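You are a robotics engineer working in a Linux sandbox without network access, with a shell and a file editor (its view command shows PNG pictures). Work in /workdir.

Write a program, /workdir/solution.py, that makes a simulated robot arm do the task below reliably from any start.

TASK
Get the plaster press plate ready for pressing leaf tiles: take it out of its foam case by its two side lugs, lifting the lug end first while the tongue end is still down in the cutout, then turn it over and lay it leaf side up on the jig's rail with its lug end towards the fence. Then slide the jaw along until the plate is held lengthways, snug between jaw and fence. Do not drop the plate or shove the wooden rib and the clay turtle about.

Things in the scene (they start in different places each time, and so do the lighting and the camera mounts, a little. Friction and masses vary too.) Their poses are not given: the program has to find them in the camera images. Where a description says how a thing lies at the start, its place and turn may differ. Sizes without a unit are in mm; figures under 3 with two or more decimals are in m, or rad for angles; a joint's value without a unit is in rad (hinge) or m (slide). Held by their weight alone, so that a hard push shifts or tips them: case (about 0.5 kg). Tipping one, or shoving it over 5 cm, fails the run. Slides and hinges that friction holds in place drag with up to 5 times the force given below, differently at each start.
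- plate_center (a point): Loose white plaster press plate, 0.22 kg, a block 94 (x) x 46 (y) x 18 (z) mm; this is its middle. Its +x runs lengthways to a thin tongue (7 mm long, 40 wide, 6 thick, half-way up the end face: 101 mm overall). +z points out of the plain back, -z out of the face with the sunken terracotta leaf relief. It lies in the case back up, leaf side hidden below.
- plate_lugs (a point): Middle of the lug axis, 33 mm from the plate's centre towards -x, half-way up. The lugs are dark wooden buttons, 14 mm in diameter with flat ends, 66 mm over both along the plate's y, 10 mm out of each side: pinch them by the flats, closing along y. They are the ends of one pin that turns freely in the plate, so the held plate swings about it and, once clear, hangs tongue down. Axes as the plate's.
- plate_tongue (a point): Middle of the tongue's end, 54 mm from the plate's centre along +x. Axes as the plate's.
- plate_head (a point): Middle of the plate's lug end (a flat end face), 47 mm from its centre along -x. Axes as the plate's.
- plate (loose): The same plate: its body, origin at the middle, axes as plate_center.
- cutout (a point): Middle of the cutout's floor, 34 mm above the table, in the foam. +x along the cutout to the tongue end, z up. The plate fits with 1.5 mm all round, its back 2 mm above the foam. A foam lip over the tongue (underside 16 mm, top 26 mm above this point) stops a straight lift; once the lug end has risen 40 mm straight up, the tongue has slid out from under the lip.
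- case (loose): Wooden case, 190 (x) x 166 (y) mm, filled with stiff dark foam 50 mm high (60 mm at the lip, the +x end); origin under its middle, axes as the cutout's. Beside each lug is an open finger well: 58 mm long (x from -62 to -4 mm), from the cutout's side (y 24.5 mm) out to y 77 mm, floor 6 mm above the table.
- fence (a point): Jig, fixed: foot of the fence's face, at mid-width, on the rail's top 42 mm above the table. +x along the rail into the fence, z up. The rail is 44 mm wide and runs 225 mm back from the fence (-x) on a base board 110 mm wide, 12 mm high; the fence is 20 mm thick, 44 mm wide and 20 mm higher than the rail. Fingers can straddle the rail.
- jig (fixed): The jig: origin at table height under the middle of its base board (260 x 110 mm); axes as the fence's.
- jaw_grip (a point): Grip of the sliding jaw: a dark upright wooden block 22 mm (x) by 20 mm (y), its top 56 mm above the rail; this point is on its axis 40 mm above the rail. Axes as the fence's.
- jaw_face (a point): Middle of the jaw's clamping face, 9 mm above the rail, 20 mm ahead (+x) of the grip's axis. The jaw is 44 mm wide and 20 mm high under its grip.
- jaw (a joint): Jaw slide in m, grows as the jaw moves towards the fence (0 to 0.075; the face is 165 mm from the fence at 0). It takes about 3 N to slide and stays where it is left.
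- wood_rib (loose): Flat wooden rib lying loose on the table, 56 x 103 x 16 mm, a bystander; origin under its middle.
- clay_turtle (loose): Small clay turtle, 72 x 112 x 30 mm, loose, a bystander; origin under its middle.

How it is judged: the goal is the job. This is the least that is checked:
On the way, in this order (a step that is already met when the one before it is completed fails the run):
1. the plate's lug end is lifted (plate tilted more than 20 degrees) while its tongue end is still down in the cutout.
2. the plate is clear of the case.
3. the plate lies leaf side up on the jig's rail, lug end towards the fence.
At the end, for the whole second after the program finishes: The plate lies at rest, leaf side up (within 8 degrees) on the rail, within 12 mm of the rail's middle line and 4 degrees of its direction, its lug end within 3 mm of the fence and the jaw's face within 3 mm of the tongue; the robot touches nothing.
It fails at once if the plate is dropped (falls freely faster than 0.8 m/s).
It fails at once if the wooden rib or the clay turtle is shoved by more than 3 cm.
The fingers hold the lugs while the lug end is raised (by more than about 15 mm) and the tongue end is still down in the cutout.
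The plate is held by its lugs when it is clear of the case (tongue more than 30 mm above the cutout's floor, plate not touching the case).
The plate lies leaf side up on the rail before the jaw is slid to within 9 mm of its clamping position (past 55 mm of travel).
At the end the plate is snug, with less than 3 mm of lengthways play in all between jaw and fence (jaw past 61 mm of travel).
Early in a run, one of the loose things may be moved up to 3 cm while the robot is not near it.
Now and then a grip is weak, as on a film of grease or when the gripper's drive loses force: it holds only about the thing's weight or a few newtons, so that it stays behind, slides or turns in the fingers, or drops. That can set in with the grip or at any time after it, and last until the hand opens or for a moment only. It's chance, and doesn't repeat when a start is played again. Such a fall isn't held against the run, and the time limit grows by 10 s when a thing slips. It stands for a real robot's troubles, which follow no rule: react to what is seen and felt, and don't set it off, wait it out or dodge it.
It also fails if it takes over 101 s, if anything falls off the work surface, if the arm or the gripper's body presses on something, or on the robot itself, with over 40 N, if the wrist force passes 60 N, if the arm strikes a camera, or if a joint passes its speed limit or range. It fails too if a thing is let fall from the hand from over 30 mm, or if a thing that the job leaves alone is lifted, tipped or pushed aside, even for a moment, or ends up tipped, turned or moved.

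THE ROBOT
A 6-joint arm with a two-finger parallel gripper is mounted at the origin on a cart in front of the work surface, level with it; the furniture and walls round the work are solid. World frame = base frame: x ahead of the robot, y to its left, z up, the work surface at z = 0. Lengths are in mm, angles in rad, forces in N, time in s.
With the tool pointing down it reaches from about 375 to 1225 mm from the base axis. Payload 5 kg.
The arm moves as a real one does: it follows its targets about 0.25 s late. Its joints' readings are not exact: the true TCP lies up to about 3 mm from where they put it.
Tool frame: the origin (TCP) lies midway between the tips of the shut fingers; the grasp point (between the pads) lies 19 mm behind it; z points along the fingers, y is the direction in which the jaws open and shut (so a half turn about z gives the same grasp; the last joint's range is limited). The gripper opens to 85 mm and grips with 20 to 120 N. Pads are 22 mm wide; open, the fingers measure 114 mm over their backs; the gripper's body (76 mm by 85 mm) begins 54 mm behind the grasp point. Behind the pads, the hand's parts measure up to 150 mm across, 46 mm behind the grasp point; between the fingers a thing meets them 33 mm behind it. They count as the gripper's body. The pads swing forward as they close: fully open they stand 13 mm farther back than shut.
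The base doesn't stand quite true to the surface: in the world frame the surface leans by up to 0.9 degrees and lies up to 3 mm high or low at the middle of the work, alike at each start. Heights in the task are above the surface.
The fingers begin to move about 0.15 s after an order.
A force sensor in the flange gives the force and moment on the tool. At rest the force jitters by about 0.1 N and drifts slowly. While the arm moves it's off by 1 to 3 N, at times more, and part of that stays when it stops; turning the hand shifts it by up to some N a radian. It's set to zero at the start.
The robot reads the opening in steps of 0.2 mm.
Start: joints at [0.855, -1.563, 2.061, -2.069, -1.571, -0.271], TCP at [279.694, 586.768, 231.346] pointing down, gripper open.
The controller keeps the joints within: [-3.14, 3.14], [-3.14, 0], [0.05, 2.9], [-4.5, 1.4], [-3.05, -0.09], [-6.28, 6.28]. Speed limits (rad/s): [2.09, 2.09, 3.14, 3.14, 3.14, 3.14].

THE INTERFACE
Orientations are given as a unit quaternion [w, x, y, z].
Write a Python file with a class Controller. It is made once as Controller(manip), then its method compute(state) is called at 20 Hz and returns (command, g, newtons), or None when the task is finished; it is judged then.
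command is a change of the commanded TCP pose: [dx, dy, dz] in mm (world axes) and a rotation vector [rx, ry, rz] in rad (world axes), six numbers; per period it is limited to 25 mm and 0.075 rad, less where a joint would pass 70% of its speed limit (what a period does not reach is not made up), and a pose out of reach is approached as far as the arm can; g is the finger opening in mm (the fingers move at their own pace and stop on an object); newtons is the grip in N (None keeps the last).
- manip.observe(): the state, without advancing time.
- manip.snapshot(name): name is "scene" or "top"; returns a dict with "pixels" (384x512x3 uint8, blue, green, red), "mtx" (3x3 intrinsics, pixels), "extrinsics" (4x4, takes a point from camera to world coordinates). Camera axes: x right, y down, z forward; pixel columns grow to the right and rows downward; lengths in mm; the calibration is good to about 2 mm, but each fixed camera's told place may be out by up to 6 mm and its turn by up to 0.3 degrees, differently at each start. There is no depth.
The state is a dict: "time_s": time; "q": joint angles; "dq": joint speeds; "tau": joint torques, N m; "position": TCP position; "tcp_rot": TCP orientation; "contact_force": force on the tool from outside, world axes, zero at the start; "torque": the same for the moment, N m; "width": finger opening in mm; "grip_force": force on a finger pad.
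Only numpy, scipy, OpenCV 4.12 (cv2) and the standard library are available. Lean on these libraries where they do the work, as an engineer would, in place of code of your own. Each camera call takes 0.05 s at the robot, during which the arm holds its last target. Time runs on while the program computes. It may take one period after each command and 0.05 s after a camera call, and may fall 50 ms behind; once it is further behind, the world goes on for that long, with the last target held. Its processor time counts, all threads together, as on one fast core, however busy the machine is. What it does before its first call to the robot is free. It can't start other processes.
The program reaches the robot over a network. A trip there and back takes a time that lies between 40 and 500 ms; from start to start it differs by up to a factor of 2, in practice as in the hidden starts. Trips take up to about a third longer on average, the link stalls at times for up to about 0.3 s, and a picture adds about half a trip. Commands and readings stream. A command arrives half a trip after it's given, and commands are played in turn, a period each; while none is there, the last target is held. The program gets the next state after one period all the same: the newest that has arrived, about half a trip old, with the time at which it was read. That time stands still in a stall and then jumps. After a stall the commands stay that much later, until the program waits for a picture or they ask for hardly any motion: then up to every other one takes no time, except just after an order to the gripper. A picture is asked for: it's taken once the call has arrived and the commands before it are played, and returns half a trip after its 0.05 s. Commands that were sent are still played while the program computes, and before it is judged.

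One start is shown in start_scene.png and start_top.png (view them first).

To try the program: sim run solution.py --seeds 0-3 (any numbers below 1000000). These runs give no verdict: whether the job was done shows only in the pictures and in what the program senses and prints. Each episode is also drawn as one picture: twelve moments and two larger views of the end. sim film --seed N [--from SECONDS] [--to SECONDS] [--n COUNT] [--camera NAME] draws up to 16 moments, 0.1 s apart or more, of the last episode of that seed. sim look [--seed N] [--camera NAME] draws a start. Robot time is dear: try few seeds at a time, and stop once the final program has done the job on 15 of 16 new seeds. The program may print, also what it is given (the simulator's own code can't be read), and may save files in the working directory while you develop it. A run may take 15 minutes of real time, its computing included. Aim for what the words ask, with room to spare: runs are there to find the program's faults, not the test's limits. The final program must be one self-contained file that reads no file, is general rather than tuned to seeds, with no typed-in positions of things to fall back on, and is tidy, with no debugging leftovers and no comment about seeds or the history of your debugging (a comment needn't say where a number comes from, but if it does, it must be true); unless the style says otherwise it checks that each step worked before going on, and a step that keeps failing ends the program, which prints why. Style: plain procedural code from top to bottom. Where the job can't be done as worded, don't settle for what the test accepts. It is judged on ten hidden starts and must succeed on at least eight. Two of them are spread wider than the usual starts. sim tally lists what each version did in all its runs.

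```bash
cd /workdir; ls -la; sim --help; nproc; python3 -c "import cv2,scipy;print(cv2.__version__,scipy.__version__)"
```

View /workdir/start_scene.png

View /workdir/start_top.png

```text
total 556
drwxr-xr-x  3 agent agent   4096 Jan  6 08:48 .
drwxr-xr-x 23 root  root    4096 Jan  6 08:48 ..
drwxr-xr-x  2 agent agent   4096 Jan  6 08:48 pics
-rw-r--r--  1 agent agent 287969 Jan  1  1970 start_scene.png
-rw-r--r--  1 agent agent 265882 Jan  1  1970 start_top.png
usage: sim [-h] {run,look,film,tally} ...

positional arguments:
  {run,look,film,tally}

options:
  -h, --help            show this help message and exit
4
4.12.0 1.16.1
```

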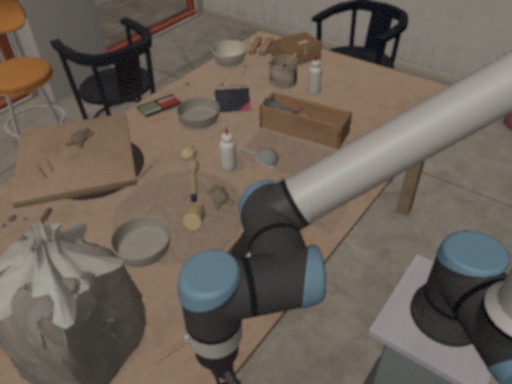

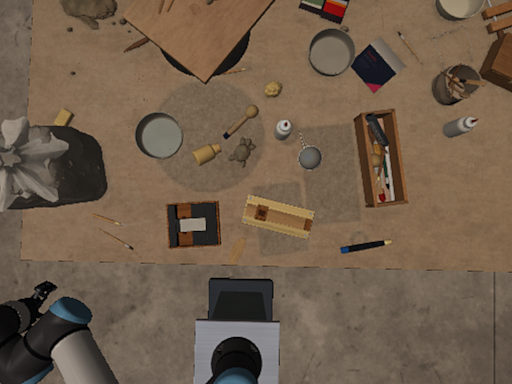

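```bash
cd /workdir; for c in run look film tally; do sim $c --help; done; ls pics; python3 -c "
import cv2
a=cv2.imread('start_top.png');print(a.shape)
cv2.imwrite('/tmp/a.png',cv2.resize(a[170:280,150:330],None,fx=7,fy=7,interpolation=cv2.INTER_CUBIC))"; python3 -c "import matplotlib; print('mpl')"
```

View /tmp/a.png

```text
usage: sim run [-h] [--seeds SEEDS] [--film] program

positional arguments:
  program

options:
  -h, --help     show this help message and exit
  --seeds SEEDS
  --film
usage: sim look [-h] [--seed SEED] [--camera CAMERA]

options:
  -h, --help       show this help message and exit
  --seed SEED
  --camera CAMERA
usage: sim film [-h] [--seed SEED] [--from START] [--to STOP] [--n N]
                [--camera CAMERA]

options:
  -h, --help       show this help message and exit
  --seed SEED
  --from START
  --to STOP
  --n N
  --camera CAMERA
usage: sim tally [-h] [program]

positional arguments:
  program

options:
  -h, --help  show this help message and exit
(384, 512, 3)
Traceback (most recent call last):
  File "<string>", line 1, in <module>
    import matplotlib; print('mpl')
    ^^^^^^^^^^^^^^^^^
ModuleNotFoundError: No module named 'matplotlib'
```

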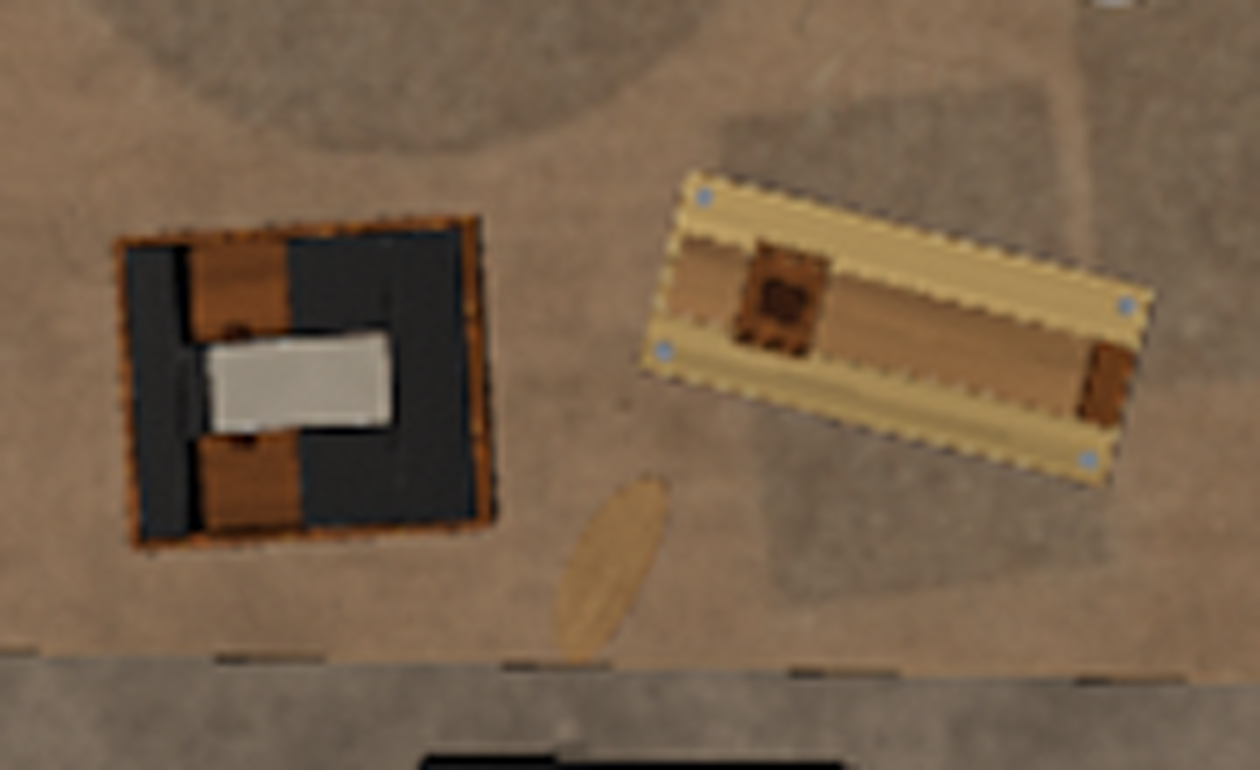

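```bash
cd /workdir; for s in 0 1 2 3 4 5 6 7; do sim look --seed $s --camera top; done; sim look --seed 1; ls pics
```

```text
picture: /workdir/pics/look_1.png
picture: /workdir/pics/look_2.png
picture: /workdir/pics/look_3.png
picture: /workdir/pics/look_4.png
picture: /workdir/pics/look_5.png
picture: /workdir/pics/look_6.png
picture: /workdir/pics/look_7.png
picture: /workdir/pics/look_8.png
picture: /workdir/pics/look_9.png
look_1.png
look_2.png
look_3.png
look_4.png
look_5.png
look_6.png
look_7.png
look_8.png
look_9.png
```

```bash
cd /workdir; python3 -c "
import cv2,numpy as np
I=[cv2.imread(f'pics/look_{i}.png') for i in range(1,10)];print([i.shape for i in I])
I=[cv2.resize(i,(512,384)) for i in I]
cv2.imwrite('/tmp/a.png',np.vstack([np.hstack(I[i:i+3]) for i in (0,3,6)]))"
```

View /tmp/a.png

```text
[(384, 512, 3), (384, 512, 3), (384, 512, 3), (384, 512, 3), (384, 512, 3), (384, 512, 3), (384, 512, 3), (384, 512, 3), (384, 512, 3)]
```

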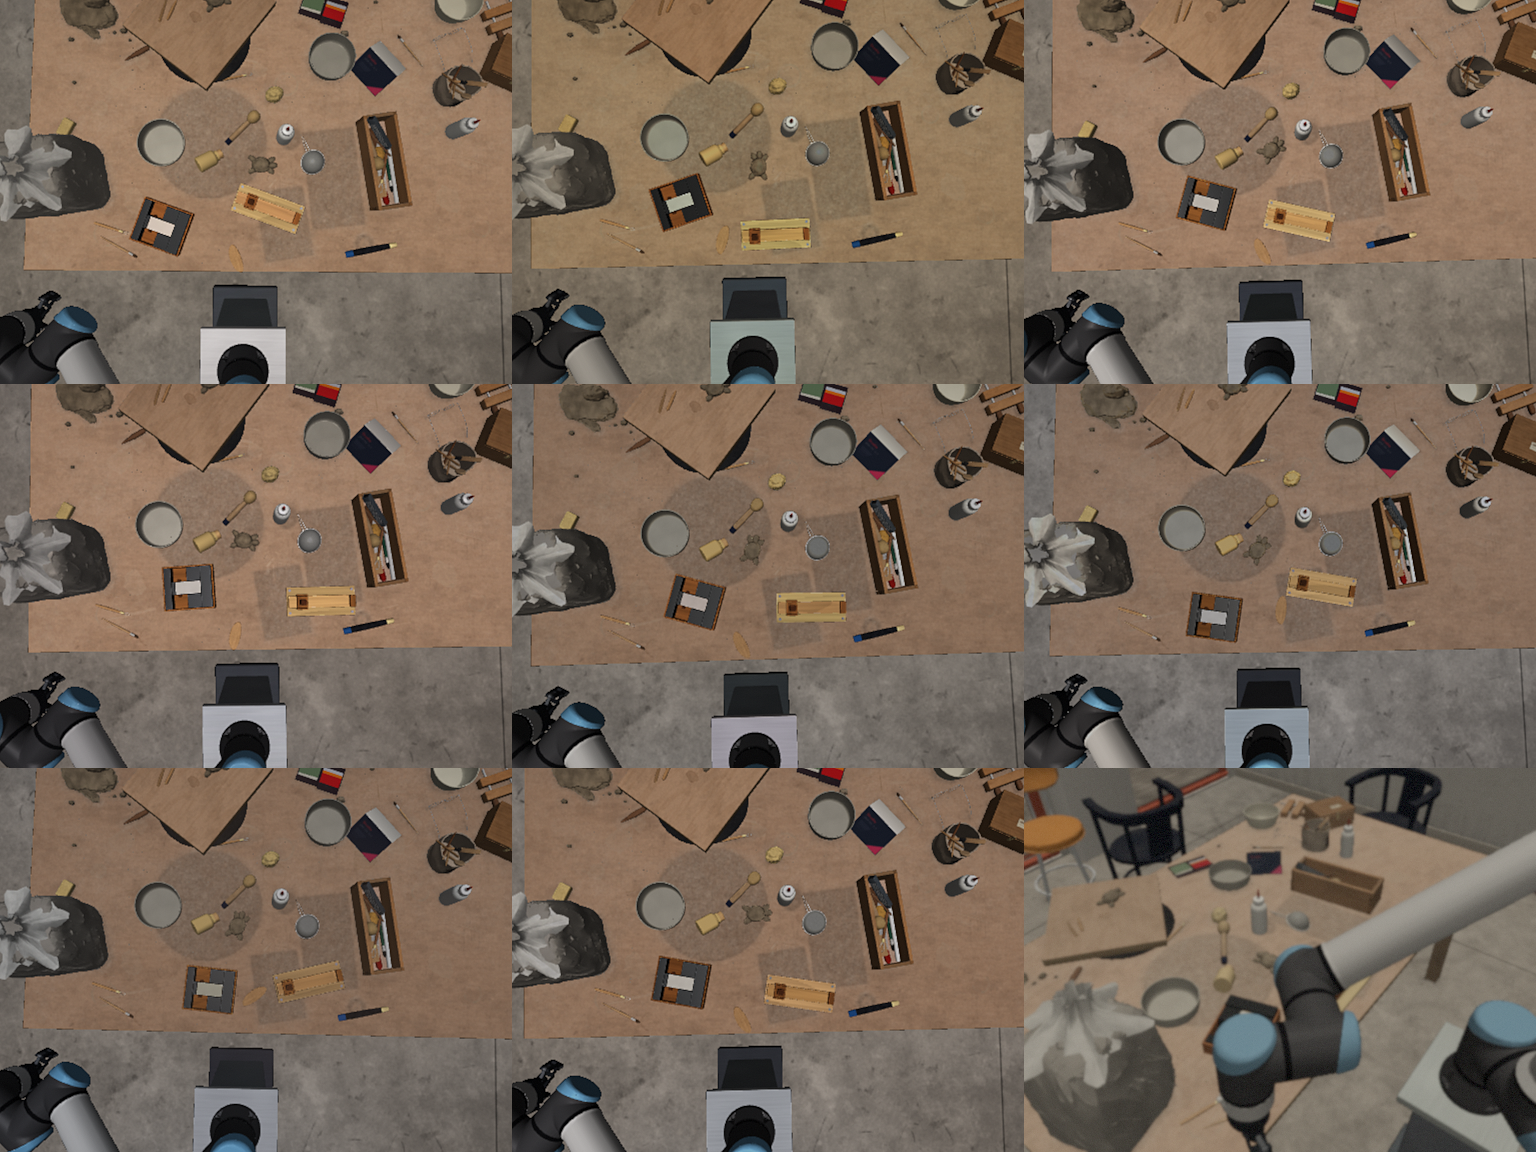

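```bash
cd /workdir; mkdir -p data; cat > snap.py <<'E'
import numpy as np, pickle, time, os
class Controller:
    def __init__(s, m):
        s.m=m; s.n=0
    def compute(s, st):
        s.n+=1
        if s.n==1:
            print(st)
            d={'top':s.m.snapshot('top'),'top2':s.m.snapshot('top'),'scene':s.m.snapshot('scene')}
            print(s.m.observe()['time_s'])
            np.set_printoptions(precision=3,suppress=True)
            for k in ('top','scene'): print(d[k]['mtx'],d[k]['extrinsics'])
            pickle.dump(d,open('/workdir/data/s%d.pkl'%time.time_ns(),'wb'))
            return np.zeros(6),85,None
        return None
E
time sim run snap.py --seeds 0-7 | head -90; ls data
```

```text
seed 0: ran (2.76 s)
  peaks (forces smoothed over 0.04 s; joint_speed as a share of its limit): {'wrist_N': 0.04, 'joint_speed': 0.0}
  printed:
    {'time_s': 0.0, 'q': array([ 0.85499865, -1.56330056,  2.06120248, -2.06879958, -1.57079999,
           -0.27100355]), 'dq': array([ 0.00068513, -0.00048321, -0.00141173, -0.00080262, -0.00121797,
           -0.00028194]), 'tau': array([-1.14392870e-01, -4.14969784e+01, -4.16114755e+01, -4.15336396e+00,
            9.62334845e-04,  7.38826462e-03]), 'position': array([279.69403169, 586.76654922, 231.34490525]), 'tcp_rot': array([-1.28297067e-05,  8.45657156e-01,  5.33726495e-01,  4.90484050e-05]), 'contact_force': array([0., 0., 0.]), 'torque': array([-6.53703508e-05, -9.19781720e-04,  5.56385528e-04]), 'grip_force': 0.0, 'width': 85.37599999999999}
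    1.15
    [[364.475   0.    250.074]
     [  0.    364.475 189.068]
     [  0.      0.      1.   ]] [[   0.003   -0.999    0.054  598.021]
     [  -1.      -0.003   -0.008  -12.324]
     [   0.008   -0.054   -0.998 1390.617]
     [   0.       0.       0.       1.   ]]
    [[477.261   0.    255.838]
     [  0.    477.261 186.918]
     [  0.      0.      1.   ]] [[  -0.818   -0.378    0.433  -33.331]
     [  -0.575    0.555   -0.601  872.459]
     [  -0.014   -0.741   -0.672 1106.779]
     [   0.       0.       0.       1.   ]]
seed 1: ran (2.71 s)
  peaks (forces smoothed over 0.04 s; joint_speed as a share of its limit): {'wrist_N': 0.03, 'joint_speed': 0.0}
  printed:
    {'time_s': 0.0, 'q': array([ 0.85500034, -1.563299  ,  2.06120011, -2.06880127, -1.57079951,
           -0.27099906]), 'dq': array([-0.00034959,  0.00024619, -0.00119104, -0.00024216,  0.00166131,
            0.00102363]), 'tau': array([-1.10411202e-01, -4.15210555e+01, -4.16023879e+01, -4.15063720e+00,
            2.12520324e-02,  1.71422640e-02]), 'position': array([279.69417747, 586.76854644, 231.3456046 ]), 'tcp_rot': array([-1.34187277e-05,  8.45657900e-01,  5.33725316e-01,  5.01755921e-05]), 'contact_force': array([0., 0., 0.]), 'torque': array([0.01066079, 0.00710679, 0.0040171 ]), 'grip_force': 0.0, 'width': 85.37599999999999}
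    1.1
    [[364.475   0.    250.074]
     [  0.    364.475 189.068]
     [  0.      0.      1.   ]] [[  -0.019   -0.999    0.03   597.786]
     [  -1.       0.019   -0.013  -23.043]
     [   0.013   -0.03    -0.999 1386.204]
     [   0.       0.       0.       1.   ]]
    [[477.261   0.    255.838]
     [  0.    477.261 186.918]
     [  0.      0.      1.   ]] [[  -0.793   -0.41     0.451  -17.153]
     [  -0.609    0.532   -0.588  890.861]
     [   0.002   -0.741   -0.671 1109.284]
     [   0.       0.       0.       1.   ]]
seed 2: ran (3.04 s)
  peaks (forces smoothed over 0.04 s; joint_speed as a share of its limit): {'wrist_N': 0.04, 'joint_speed': 0.0}
  printed:
    {'time_s': 0.0, 'q': array([ 0.85500262, -1.56329894,  2.0612012 , -2.06879974, -1.57080136,
           -0.2709977 ]), 'dq': array([-0.00053618, -0.00068801,  0.00103819,  0.00035998,  0.00093629,
           -0.00138216]), 'tau': array([-1.14326910e-01, -4.15372405e+01, -4.16121930e+01, -4.15373000e+00,
            2.62839120e-03, -1.31822996e-02]), 'position': array([279.69255046, 586.76803843, 231.34470682]), 'tcp_rot': array([-1.21502169e-05,  8.45657654e-01,  5.33725706e-01,  4.91588454e-05]), 'contact_force': array([0., 0., 0.]), 'torque': array([-0.00016366,  0.00154878,  0.00116793]), 'grip_force': 0.0, 'width': 85.37599999999999}
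    1.35
    [[364.475   0.    250.074]
     [  0.    364.475 189.068]
     [  0.      0.      1.   ]] [[  -0.029   -0.998    0.052  584.136]
     [  -1.       0.029   -0.004  -30.378]
     [   0.002   -0.052   -0.999 1415.159]
     [   0.       0.       0.       1.   ]]
    [[477.261   0.    255.838]
     [  0.    477.261 186.918]
     [  0.      0.      1.   ]] [[  -0.797   -0.411    0.443  -37.972]
     [  -0.604    0.534   -0.592  872.215]
     [   0.007   -0.739   -0.673 1115.385]
     [   0.       0.       0.       1.   ]]
seed 3: ran (3.03 s)
  peaks (forces smoothed over 0.04 s; joint_speed as a share of its limit): {'wrist_N': 0.04, 'joint_speed': 0.0}
  printed:
    {'time_s': 0.0, 'q': array([ 0.85500098, -1.56329925,  2.06119951, -2.06879993, -1.57079723,
           -0.27099996]), 'dq': array([-0.00078259,  0.00073003,  0.00025043,  0.00065783, -0.00026594,
           -0.00103078]), 'tau': array([-1.29694531e-01, -4.15644327e+01, -4.16163295e+01, -4.13313066e+00,
            1.12927926e-02, -2.58926991e-03]), 'position': array([279.69326424, 586.76911305, 231.34597368]), 'tcp_rot': array([-1.44411997e-05,  8.45657492e-01,  5.33725964e-01,  4.96140777e-05]), 'contact_force': array([0., 0., 0.]), 'torque': array([-0.00839265,  0.00131452,  0.00639793]), 'grip_force': 0.0, 'width': 85.37599999999999}
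    1.3667
    [[364.475   0.    250.074]
     [  0.    364.475 189.068]
     [  0.      0.      1.   ]] [[  -0.013   -0.999    0.038  599.372]
     [  -1.       0.012   -0.004  -30.838]
     [   0.004   -0.038   -0.999 1410.038]
     [   0.       0.       0.       1.   ]]
    [[477.261   0.    255.838]
     [  0.    477.261 186.918]
     [  0.      0.      1.   ]] [[  -0.786   -0.428    0.446  -28.408]
     [  -0.617    0.517   -0.593  883.919]
     [   0.023   -0.741   -0.671 1119.547]
     [   0.       0.       0.       1.   ]]
seed 4: ran (2.47 s)
  peaks (forces smoothed over 0.04 s; joint_speed as a share of its limit): {'wrist_N': 0.03, 'joint_speed': 0.0}
  printed:
    {'time_s': 0.0, 'q': array([ 0.85500074, -1.56329893,  2.06120073, -2.06879857, -1.57079916,
           -0.27100007]), 'dq': array([-2.26632618e-04,  3.36747496e-04, -3.38914844e-04, -8.47772874e-04,
           -6.60955781e-04,  7.39870976e-05]), 'tau': array([-1.17529017e-01, -4.15514867e+01, -4.16164118e+01, -4.14644869e+00,
           -1.37921617e-02, -1.00037854e-02]), 'position': array([279.69312925, 586.76787868, 231.34485605]), 'tcp_rot': array([-1.31016824e-05,  8.45657524e-01,  5.33725912e-01,  4.85066800e-05]), 'contact_force': array([0., 0., 0.]), 'torque': array([ 0.00148879, -0.00278453,  0.01303025]), 'grip_force': 0.0, 'width': 85.37599999999999}
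    0.8833
    [[364.475   0.    250.074]
     [  0.    364.475 189.068]
s1799225465023550488.pkl
s1799225465191439298.pkl
s1799225465204935678.pkl
s1799225465283394224.pkl
s1799225468905083235.pkl
s1799225469414241199.pkl
s1799225469464081144.pkl
s1799225469557188811.pkl

real	0m9.041s
user	0m0.026s
sys	0m0.012s
```

```bash
cd /workdir; cat > /tmp/rect.py <<'E'
import pickle,glob,cv2,numpy as np
def project(s,P):
    T=s['extrinsics'];c=(P-T[:3,3])@T[:3,:3];u=c@s['mtx'].T;return u[...,:2]/u[...,2:]
out=[]
for f in sorted(glob.glob('data/s*.pkl')):
    d=pickle.load(open(f,'rb'));s=d['top'];print(s['extrinsics'][:3,3],np.std(s['pixels'].astype(float)-d['top2']['pixels']))
    X,Y=np.meshgrid(np.arange(760,380,-1.),np.arange(460,-440,-1.),indexing='ij')
    uv=project(s,np.stack([X,Y,0*X+42],-1)).astype('f4')
    out.append(cv2.remap(s['pixels'],uv,None,cv2.INTER_CUBIC))
cv2.imwrite('/tmp/a.png',np.vstack([np.hstack(out[i:i+2]) for i in range(0,8,2)]))
E
python3 /tmp/rect.py
```

View /tmp/a.png

```text
[ 597.78572532  -23.04344618 1386.20449223] 0.9930498561808122
[ 598.02149057  -12.32368382 1390.61743121] 0.9811417222920696
[ 599.37216365  -30.8380137  1410.03779811] 0.9882072481414362
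[ 584.135612    -30.37843717 1415.15909515] 0.9934968721494496
[ 599.66069984  -23.868335   1382.73127439] 0.9993778220449574
[ 573.13368032  -24.09656586 1414.20440168] 1.000788559871636
[ 598.49651297  -12.84447727 1381.73356231] 0.9958083254206929
[ 581.01559492  -42.04261115 1411.51538212] 0.9978363897658769
```

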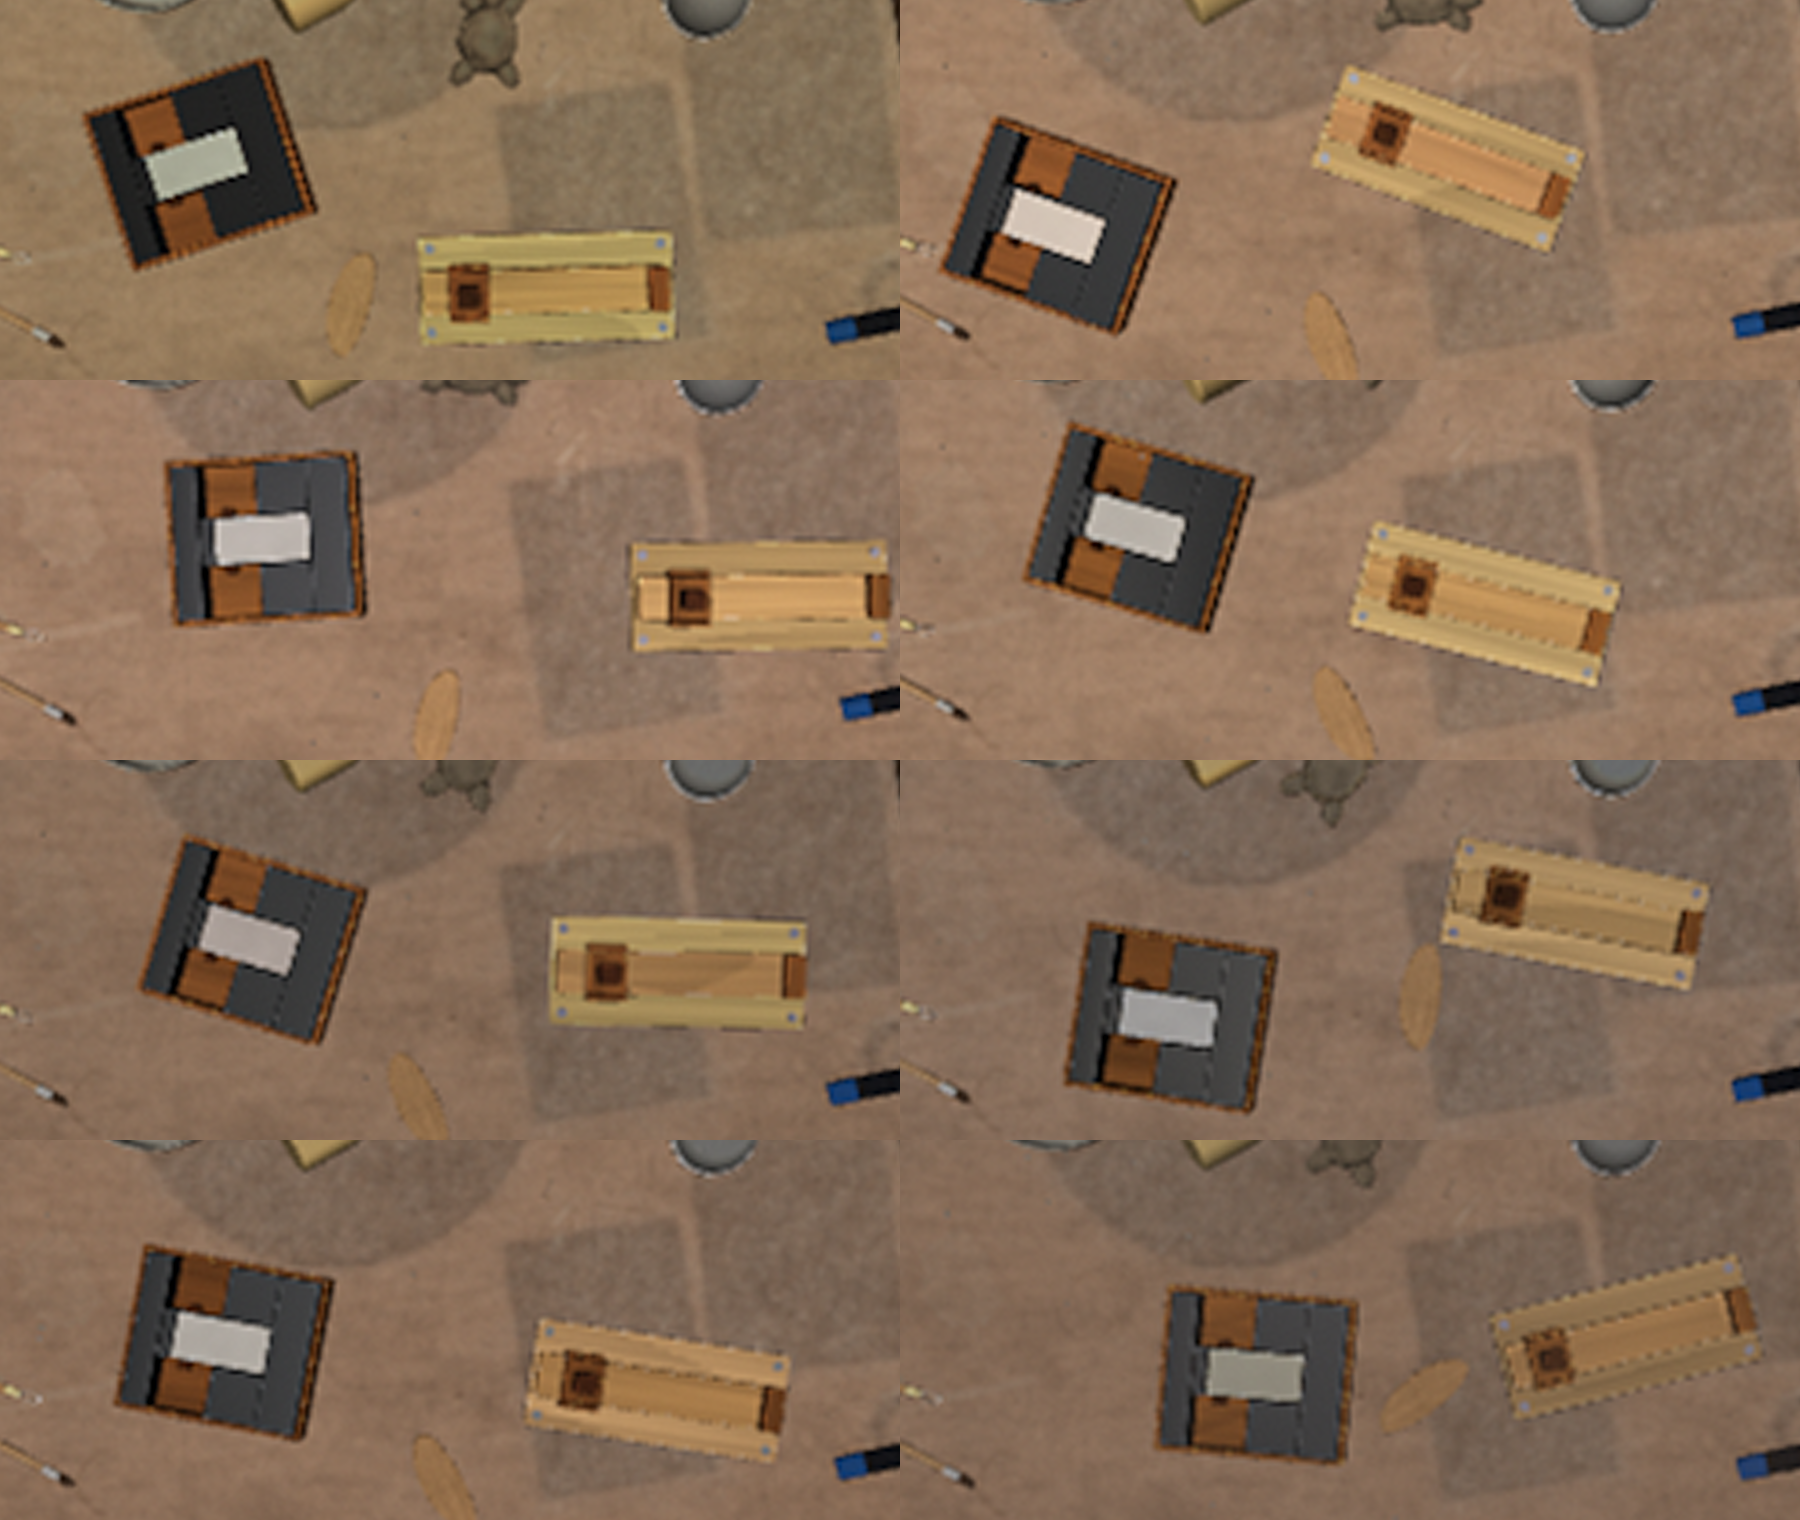

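```bash
cd /workdir; cat > vis.py <<'E'
import cv2
import numpy as np
from scipy.optimize import least_squares
from scipy.spatial.transform import Rotation
from scipy.special import ndtr

RAIL_TOP = 42.0
# Models are lists of boxes (material, x0, x1, y0, y1, z0, z1), painted in the order given.
def jig_boxes(jaw, g=(-232.5,27.5,-218,13,43,27,40)):
    face = jaw - 165
    screws = [("screw", x - 4.5, x + 4.5, y - 4.5, y + 4.5, 12, 12.5) for x in (g[2], g[3]) for y in (-g[4], g[4])]
    return [("board", g[0], g[1], -55, 55, 0, 12), *screws,
            ("rail", -225, 20, -22, 22, 12, 42),
            ("block", 0, 20, -22, 22, 42, 62),
            ("block", face - g[6], face, -g[5], g[5], 42, 62),
            ("dark", face - 31, face - 9, -10, 10, 62, 98)]

def case_boxes(g=(-95,95,6,50.5,51)):
    a,b,w,lip,h=g
    return [("wood", a, b, -83, 83, 0, 6),
            ("foam", -62, -4, -24.5, 24.5, 6, 34),
            ("foam", a+w, -62, -77, 77, 6, 50),
            ("foam", -4, b-w, -77, 77, 6, 50),
            ("lip", lip, b-w, -77, 77, 50, 60),
            ("rim", a, b, -83, -77, h-4, h), ("rim", a, b, 77, 83, h-4, h),
            ("rim", a, a+w, -77, 77, h-4, h), ("rim", b-w, b, -77, 77, h-4, h)]

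PLATE_BOXES = [("dark", -39, -27, -33, 33, -6, 6), ("plaster", -47, 47, -23, 23, -9, 9)]
COLOURS = dict(table=(1,1,1), board=(1,1.3,1.15), screw=(1.7,1.3,1), rail=(.9,1.15,1.2), block=(.35,.55,.8), dark=(.2,.25,.4),
  wood=(.35,.6,.85), rim=(.35,.6,.85), foam=(.6,.48,.36), lip=(.6,.48,.36), plaster=(2.1,1.7,1.3))

def frame(x, y, z, yaw):
    T = np.eye(4)
    T[:3, :3] = Rotation.from_euler("z", yaw).as_matrix()
    T[:3, 3] = x, y, z
    return T

def apply(T, p):
    return np.asarray(p, float) @ T[:3, :3].T + T[:3, 3]

def project(shot, points):
    u = apply(np.linalg.inv(shot["extrinsics"]), points) @ shot["mtx"].T
    return u[..., :2] / u[..., 2:]

FACES = np.array([[0,1,3,2],[4,6,7,5],[0,4,5,1],[2,3,7,6],[0,2,6,4],[1,5,7,3]])
def corners(box):
    return np.array([[x, y, z] for x in box[1:3] for y in box[3:5] for z in box[5:7]], float)

def render(shot, pixels, parts, blur=0.5):
    layers = {("table", 0): np.ones(len(pixels))}
    for T, boxes in parts:
        eye = apply(np.linalg.inv(T), shot["extrinsics"][:3, 3])
        for box in boxes:
            uv = project(shot, apply(T, corners(box)))
            shares = {}
            for k, face in enumerate(FACES):
                if (eye[k // 2] - box[1 + k]) * (1 if k % 2 else -1) <= 0:
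                    continue
                quad = uv[face]
                edge = np.roll(quad, -1, 0) - quad
                normal = edge[:, ::-1] * [1, -1] / (np.linalg.norm(edge, axis=1, keepdims=True) + 1e-9)
                inside = ndtr((pixels @ normal.T - (quad * normal).sum(1)) / blur)
                shares[box[0], k] = (inside[:, 0] + inside[:, 2] - 1).clip(0) * (inside[:, 1] + inside[:, 3] - 1).clip(0)
            rest = 1 - sum(shares.values())
            layers = {key: value * rest for key, value in layers.items()}
            for key, share in shares.items():
                layers[key] = layers.get(key, 0) + share
    return layers

def fit(shot, model, guess, scale, margin=3, debug=None):
    outline = np.vstack([project(shot, apply(T, corners(b))) for T, boxes in model(guess) for b in boxes])
    mask = np.zeros(shot["pixels"].shape[:2], np.uint8)
    cv2.fillConvexPoly(mask, cv2.convexHull(np.round(outline).astype(np.int32)), 1)
    rows, cols = np.nonzero(cv2.dilate(mask, np.ones((2*margin+1,)*2, np.uint8)))
    pixels = np.c_[cols, rows].astype(float)
    seen = cv2.GaussianBlur(shot["pixels"].astype(np.float32), (0, 0), 0.6)[rows, cols].astype(float)
    def residual(p):
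        A = np.column_stack(list(render(shot, pixels, model(p), 0.7).values()))
        colours = np.linalg.solve(A.T @ A + 1e-2 * np.eye(A.shape[1]), A.T @ seen)
        return (A @ colours - seen).ravel()
    r = least_squares(residual, guess, x_scale=scale, loss="soft_l1", f_scale=8, max_nfev=12, ftol=1e-3)
    if debug is not None:
        im=shot['pixels'].copy(); im[rows,cols]=(r.fun.reshape(-1,3)+seen).clip(0,255); debug.append(im)
    return r.x, 1 - np.mean(r.fun ** 2) / seen.var(0).mean()

def search(shot, parts, height):
    step = 4.0
    xs, ys = np.arange(250, 1100, step), np.arange(-750, 750, step)
    X, Y = np.meshgrid(xs, ys, indexing="ij")
    uv = project(shot, np.stack([X, Y, np.full_like(X, height)], -1)).astype(np.float32)
    flat = cv2.remap(shot["pixels"], uv, None, cv2.INTER_LINEAR).astype(np.float32)
    flat = flat / np.median(flat.reshape(-1, 3), axis=0)
    centre = apply(parts[0][0], corners(parts[0][1][0])).mean(0)
    half = 38
    ...
E
cat > /tmp/t1.py <<'E'
import sys;sys.path.insert(0,'/workdir')
from vis import *
import pickle,glob,time
# rough hand guesses read off the rectified pictures (row,col -> x=760-row,y=460-col)
G=[((163,198,20),(288,648,1)),((225,155,-20),(192,645,-20)),((160,262,3),(216,868,0)),((148,235,-17),(248,688,-14)),((181,250,-17),(214,783,0)),((257,268,-8),(171,778,-11)),((202,221,-11),(268,761,-11)),((235,355,-4),(175,832,16))]
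dbg=[];np.set_printoptions(precision=2,suppress=True,linewidth=200)
for f,(c,j) in zip(sorted(glob.glob('data/s*.pkl')),G):
    s=pickle.load(open(f,'rb'))['top'];d=[]
    t=time.time()
    p,q=fit(s,lambda p:[(frame(p[0],p[1],0,p[2]),jig_boxes(p[3],p[4:]))],np.array([760-j[0],460-j[1],np.radians(j[2]-90),0,-232.5,27.5,-218,13,43,27,40.]),[1,1,.01]+[1]*8,debug=d)
    print('jig',p,q,time.time()-t)
    s2=dict(s)
    p,q=fit(s,lambda p:[(frame(p[0],p[1],0,p[2]),case_boxes(p[6:])),(frame(p[0],p[1],0,p[2])@frame(p[3],p[4],43,p[5]),PLATE_BOXES)],np.array([760-c[0],460-c[1],np.radians(c[2]-90),0,0,0,-95,95,6,50,51.]),[1,1,.01,1,1,.01]+[1]*5,debug=d)
    print('case',p,q)
    m=np.where(d[0]!=s['pixels'],d[0],d[1])
    dbg.append(np.hstack([s['pixels'][170:270,120:370],m[170:270,120:370]]))
cv2.imwrite('/tmp/a.png',cv2.resize(np.vstack(dbg[:4]),None,fx=3.5,fy=3.5,interpolation=cv2.INTER_CUBIC))
E
OMP_NUM_THREADS=1 python3 /tmp/t1.py | sort -s -k1,1
```

View /tmp/a.png

```text
case [596.74 262.58  -1.26   0.74  -0.45   0.01 -97.04  93.54   6.64  55.04  34.26] 0.985710242531321
case [533.79 305.38  -1.91   0.6    1.07   0.01 -96.26  92.98   6.14  50.37  35.37] 0.9819784520869517
case [601.83 197.01  -1.51   0.8   -0.41   0.01 -95.88  93.88   6.14  54.45  36.5 ] 0.9650195161246841
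case [613.13 223.87  -1.86   0.79  -0.27   0.   -94.66  93.13   4.77  24.39  43.68] 0.9720961501364591
case [580.78 209.81  -1.87   0.71   0.3    0.   -95.64  93.11   5.99  51.73  37.83] 0.9734032483109147
case [502.18 191.54  -1.72   0.99   1.13   0.   -95.94  93.83   4.88  50.18  34.71] 0.9683372987858305
case [557.26 238.32  -1.76   0.69   1.05   0.   -96.67  93.02   5.28  54.5   32.75] 0.974177114340245
case [525.08 105.16  -1.66   1.14   1.2    0.01 -95.77  95.57   6.11  52.01  35.7 ] 0.9661497414731149
jig [ 472.37 -186.75   -1.55    7.44 -228.42   29.63 -217.66   18.25   42.76   27.71   41.34] 0.9061955771584089 0.4580833911895752
jig [ 567.81 -183.07   -1.92   16.83 -230.21   27.87 -218.51   18.2    43.26   28.08   40.41] 0.8942944010241456 0.3215157985687256
jig [ 544.74 -404.72   -1.56    7.02 -230.03   30.45 -219.11   18.97   43.08   28.34   39.23] 0.913784399537452 0.42101073265075684
jig [ 510.84 -224.38   -1.82    7.64 -231.8    27.69 -219.09   17.71   43.07   28.12   40.27] 0.9203591901241415 0.5078916549682617
jig [ 545.19 -321.58   -1.59    7.99 -232.15   29.86 -217.51   18.05   43.27   29.24   38.57] 0.9004091041917901 0.3456878662109375
jig [ 588.55 -316.35   -1.76    7.45 -230.77   29.65 -217.77   18.25   43.1    28.58   38.93] 0.9290530443187424 0.4226999282836914
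jig [ 492.62 -299.68   -1.73    4.49 -231.43   30.88 -217.7    18.58   43.84   28.05   39.83] 0.9264786838021621 0.5172996520996094
jig [ 588.43 -367.86   -1.32   -0.9  -230.5    28.65 -218.58   18.12   43.4    28.68   40.43] 0.8692979191258416 0.787555456161499
```

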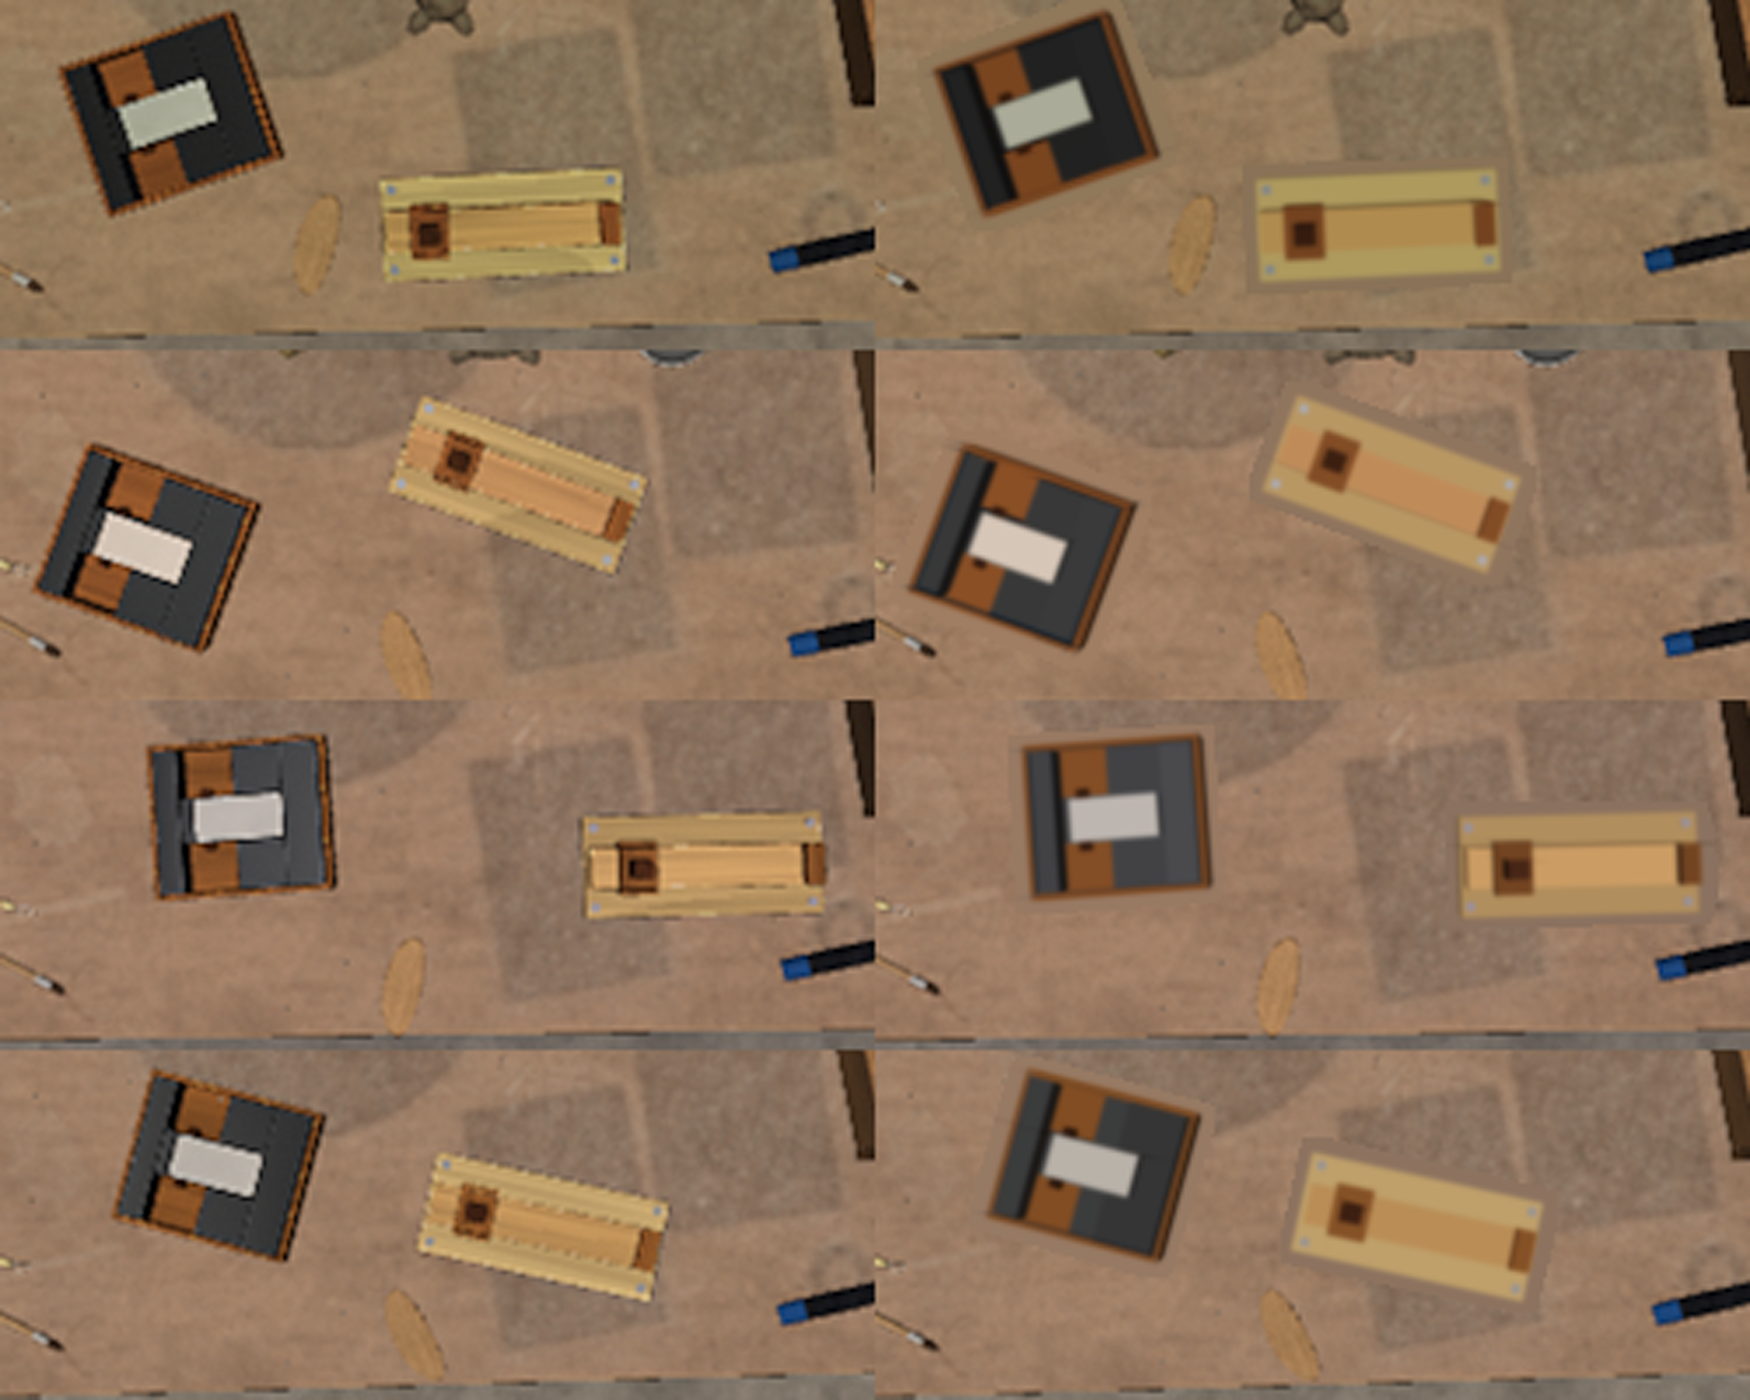

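```bash
cd /workdir; python3 - <<'E'
s=open('vis.py').read()
s=s[:s.index('def search')]
s=s.replace("g=(-232.5,27.5,-218,13,43,27,40)","g=(-230,30,-218,18,43,28,40)").replace("g=(-95,95,6,50.5,51)","g=(-95,95,6,51,36)")
s+='''
def search(shot, boxes, height):
    step, half = 5.0, 32
    xs, ys = np.arange(150, 1200, step), np.arange(-850, 850, step)
    X, Y = np.meshgrid(xs, ys, indexing="ij")
    uv = project(shot, np.stack([X, Y, np.full_like(X, height)], -1)).astype(np.float32)
    flat = cv2.remap(shot["pixels"], uv, None, cv2.INTER_LINEAR, borderMode=cv2.BORDER_REPLICATE).astype(np.float32)
    flat = np.sqrt(flat / np.median(flat.reshape(-1, 3), axis=0))
    centre = corners(boxes[0]).mean(0) * [1, 1, 0]
    best = (-1,)
    for yaw in np.radians(np.arange(0, 360, 8)):
        turn = frame(0, 0, 0, yaw)
        template = np.ones((2 * half + 1, 2 * half + 1, 3), np.float32)
        for box in boxes:
            top = apply(turn, corners(box)[FACES[5]] - centre)[:, 1::-1] / step + half
            cv2.fillConvexPoly(template, np.round(top * 16).astype(np.int32), COLOURS[box[0]], shift=4)
        template = np.sqrt(cv2.GaussianBlur(template, (0, 0), 0.8))
        _, score, _, (col, row) = cv2.minMaxLoc(cv2.matchTemplate(flat, template, cv2.TM_CCOEFF_NORMED))
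        if score > best[0]:
            x, y, _ = [xs[row + half], ys[col + half], 0] - apply(turn, centre)
            best = (score, x, y, yaw)
    return np.array(best[1:]), best[0]

def find_jig(shot):
    guess, sc = search(shot, jig_boxes(8), 42)
    p, q = fit(shot, lambda p: [(frame(p[0], p[1], 0, p[2]), jig_boxes(p[3]))], np.r_[guess, 8], [1, 1, .01, 1])
    print('jig',guess,sc,p,q)
    return p
def find_case(shot):
    guess, sc = search(shot, case_boxes()+PLATE_BOXES, 48)
    p, q = fit(shot, lambda p: [(frame(p[0], p[1], 0, p[2]), case_boxes()),(frame(p[0], p[1], 0, p[2])@frame(p[3],p[4],43,p[5]),PLATE_BOXES)], np.r_[guess, 0,0,0], [1, 1, .01, 1,1,.01])
    print('case',guess,sc,p,q)
    return p
'''
open('vis.py','w').write(s)
E
cat > /tmp/t2.py <<'E'
import sys;sys.path.insert(0,'/workdir')
from vis import *
import pickle,glob,time
cv2.setNumThreads(1)
np.set_printoptions(precision=2,suppress=True,linewidth=200)
for f in sorted(glob.glob('data/s*.pkl')):
    s=pickle.load(open(f,'rb'))['top']
    t=time.time();find_jig(s);find_case(s);print('t',time.time()-t)
E
OMP_NUM_THREADS=1 python3 /tmp/t2.py | sort -s -k1,1
```

```text
case [595.   260.     5.03] 0.8762545585632324 [596.38 263.43   5.03   1.71  -0.37   0.01] 0.9848333647620934
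case [535.   300.     4.33] 0.8681517243385315 [534.14 306.25   4.37   1.6    1.04   0.01] 0.9799170671631816
case [600.   195.     4.75] 0.8504346609115601 [601.8  197.54   4.77   1.41  -0.42   0.01] 0.9637679560366084
case [610.   220.     4.47] 0.8401687145233154 [613.22 224.83   4.42   1.73  -0.09   0.  ] 0.9679597034874671
case [580.   210.     4.47] 0.8568524122238159 [580.86 210.37   4.42   1.29   0.4    0.  ] 0.971713814032216
case [505.   190.     4.61] 0.8271359801292419 [502.4  192.07   4.56   1.58   1.02   0.01] 0.9666390555627966
case [560.   235.     4.47] 0.8499340415000916 [557.62 239.21   4.52   1.72   0.88   0.  ] 0.9719786004661621
case [525.   105.     4.61] 0.8658003807067871 [525.13 105.34   4.63   1.33   1.18   0.01] 0.9653680948018795
jig [ 483.49 -184.94    4.75] 0.6975387334823608 [ 472.35 -186.91    4.74    6.83] 0.9041966573046182
jig [ 562.54 -187.72    4.33] 0.7266571521759033 [ 567.97 -182.62    4.36   17.17] 0.8952309314496826
jig [ 548.49 -404.94    4.75] 0.581299364566803 [ 544.7  -404.7     4.72    7.37] 0.9147129182167322
jig [ 510.81 -222.03    4.47] 0.8181778192520142 [ 511.11 -223.19    4.47    8.71] 0.9171158162257986
jig [ 553.49 -319.94    4.75] 0.7535388469696045 [ 545.14 -321.58    4.69    8.5 ] 0.9037504795708959
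jig [ 580.81 -317.03    4.47] 0.7847149968147278 [ 588.62 -316.22    4.52    7.98] 0.9239454418684699
jig [ 499.55 -299.45    4.61] 0.8050767183303833 [ 492.56 -299.81    4.56    4.46] 0.9286018717666142
jig [ 595.9  -360.11    5.03] 0.5991747975349426 [ 588.17 -367.79    4.96   -0.96] 0.8857990466392348
t 1.1401197910308838
t 1.2063779830932617
t 0.9082260131835938
t 0.9927666187286377
t 1.1652894020080566
t 1.1033008098602295
t 1.1502292156219482
t 0.9706060886383057
```

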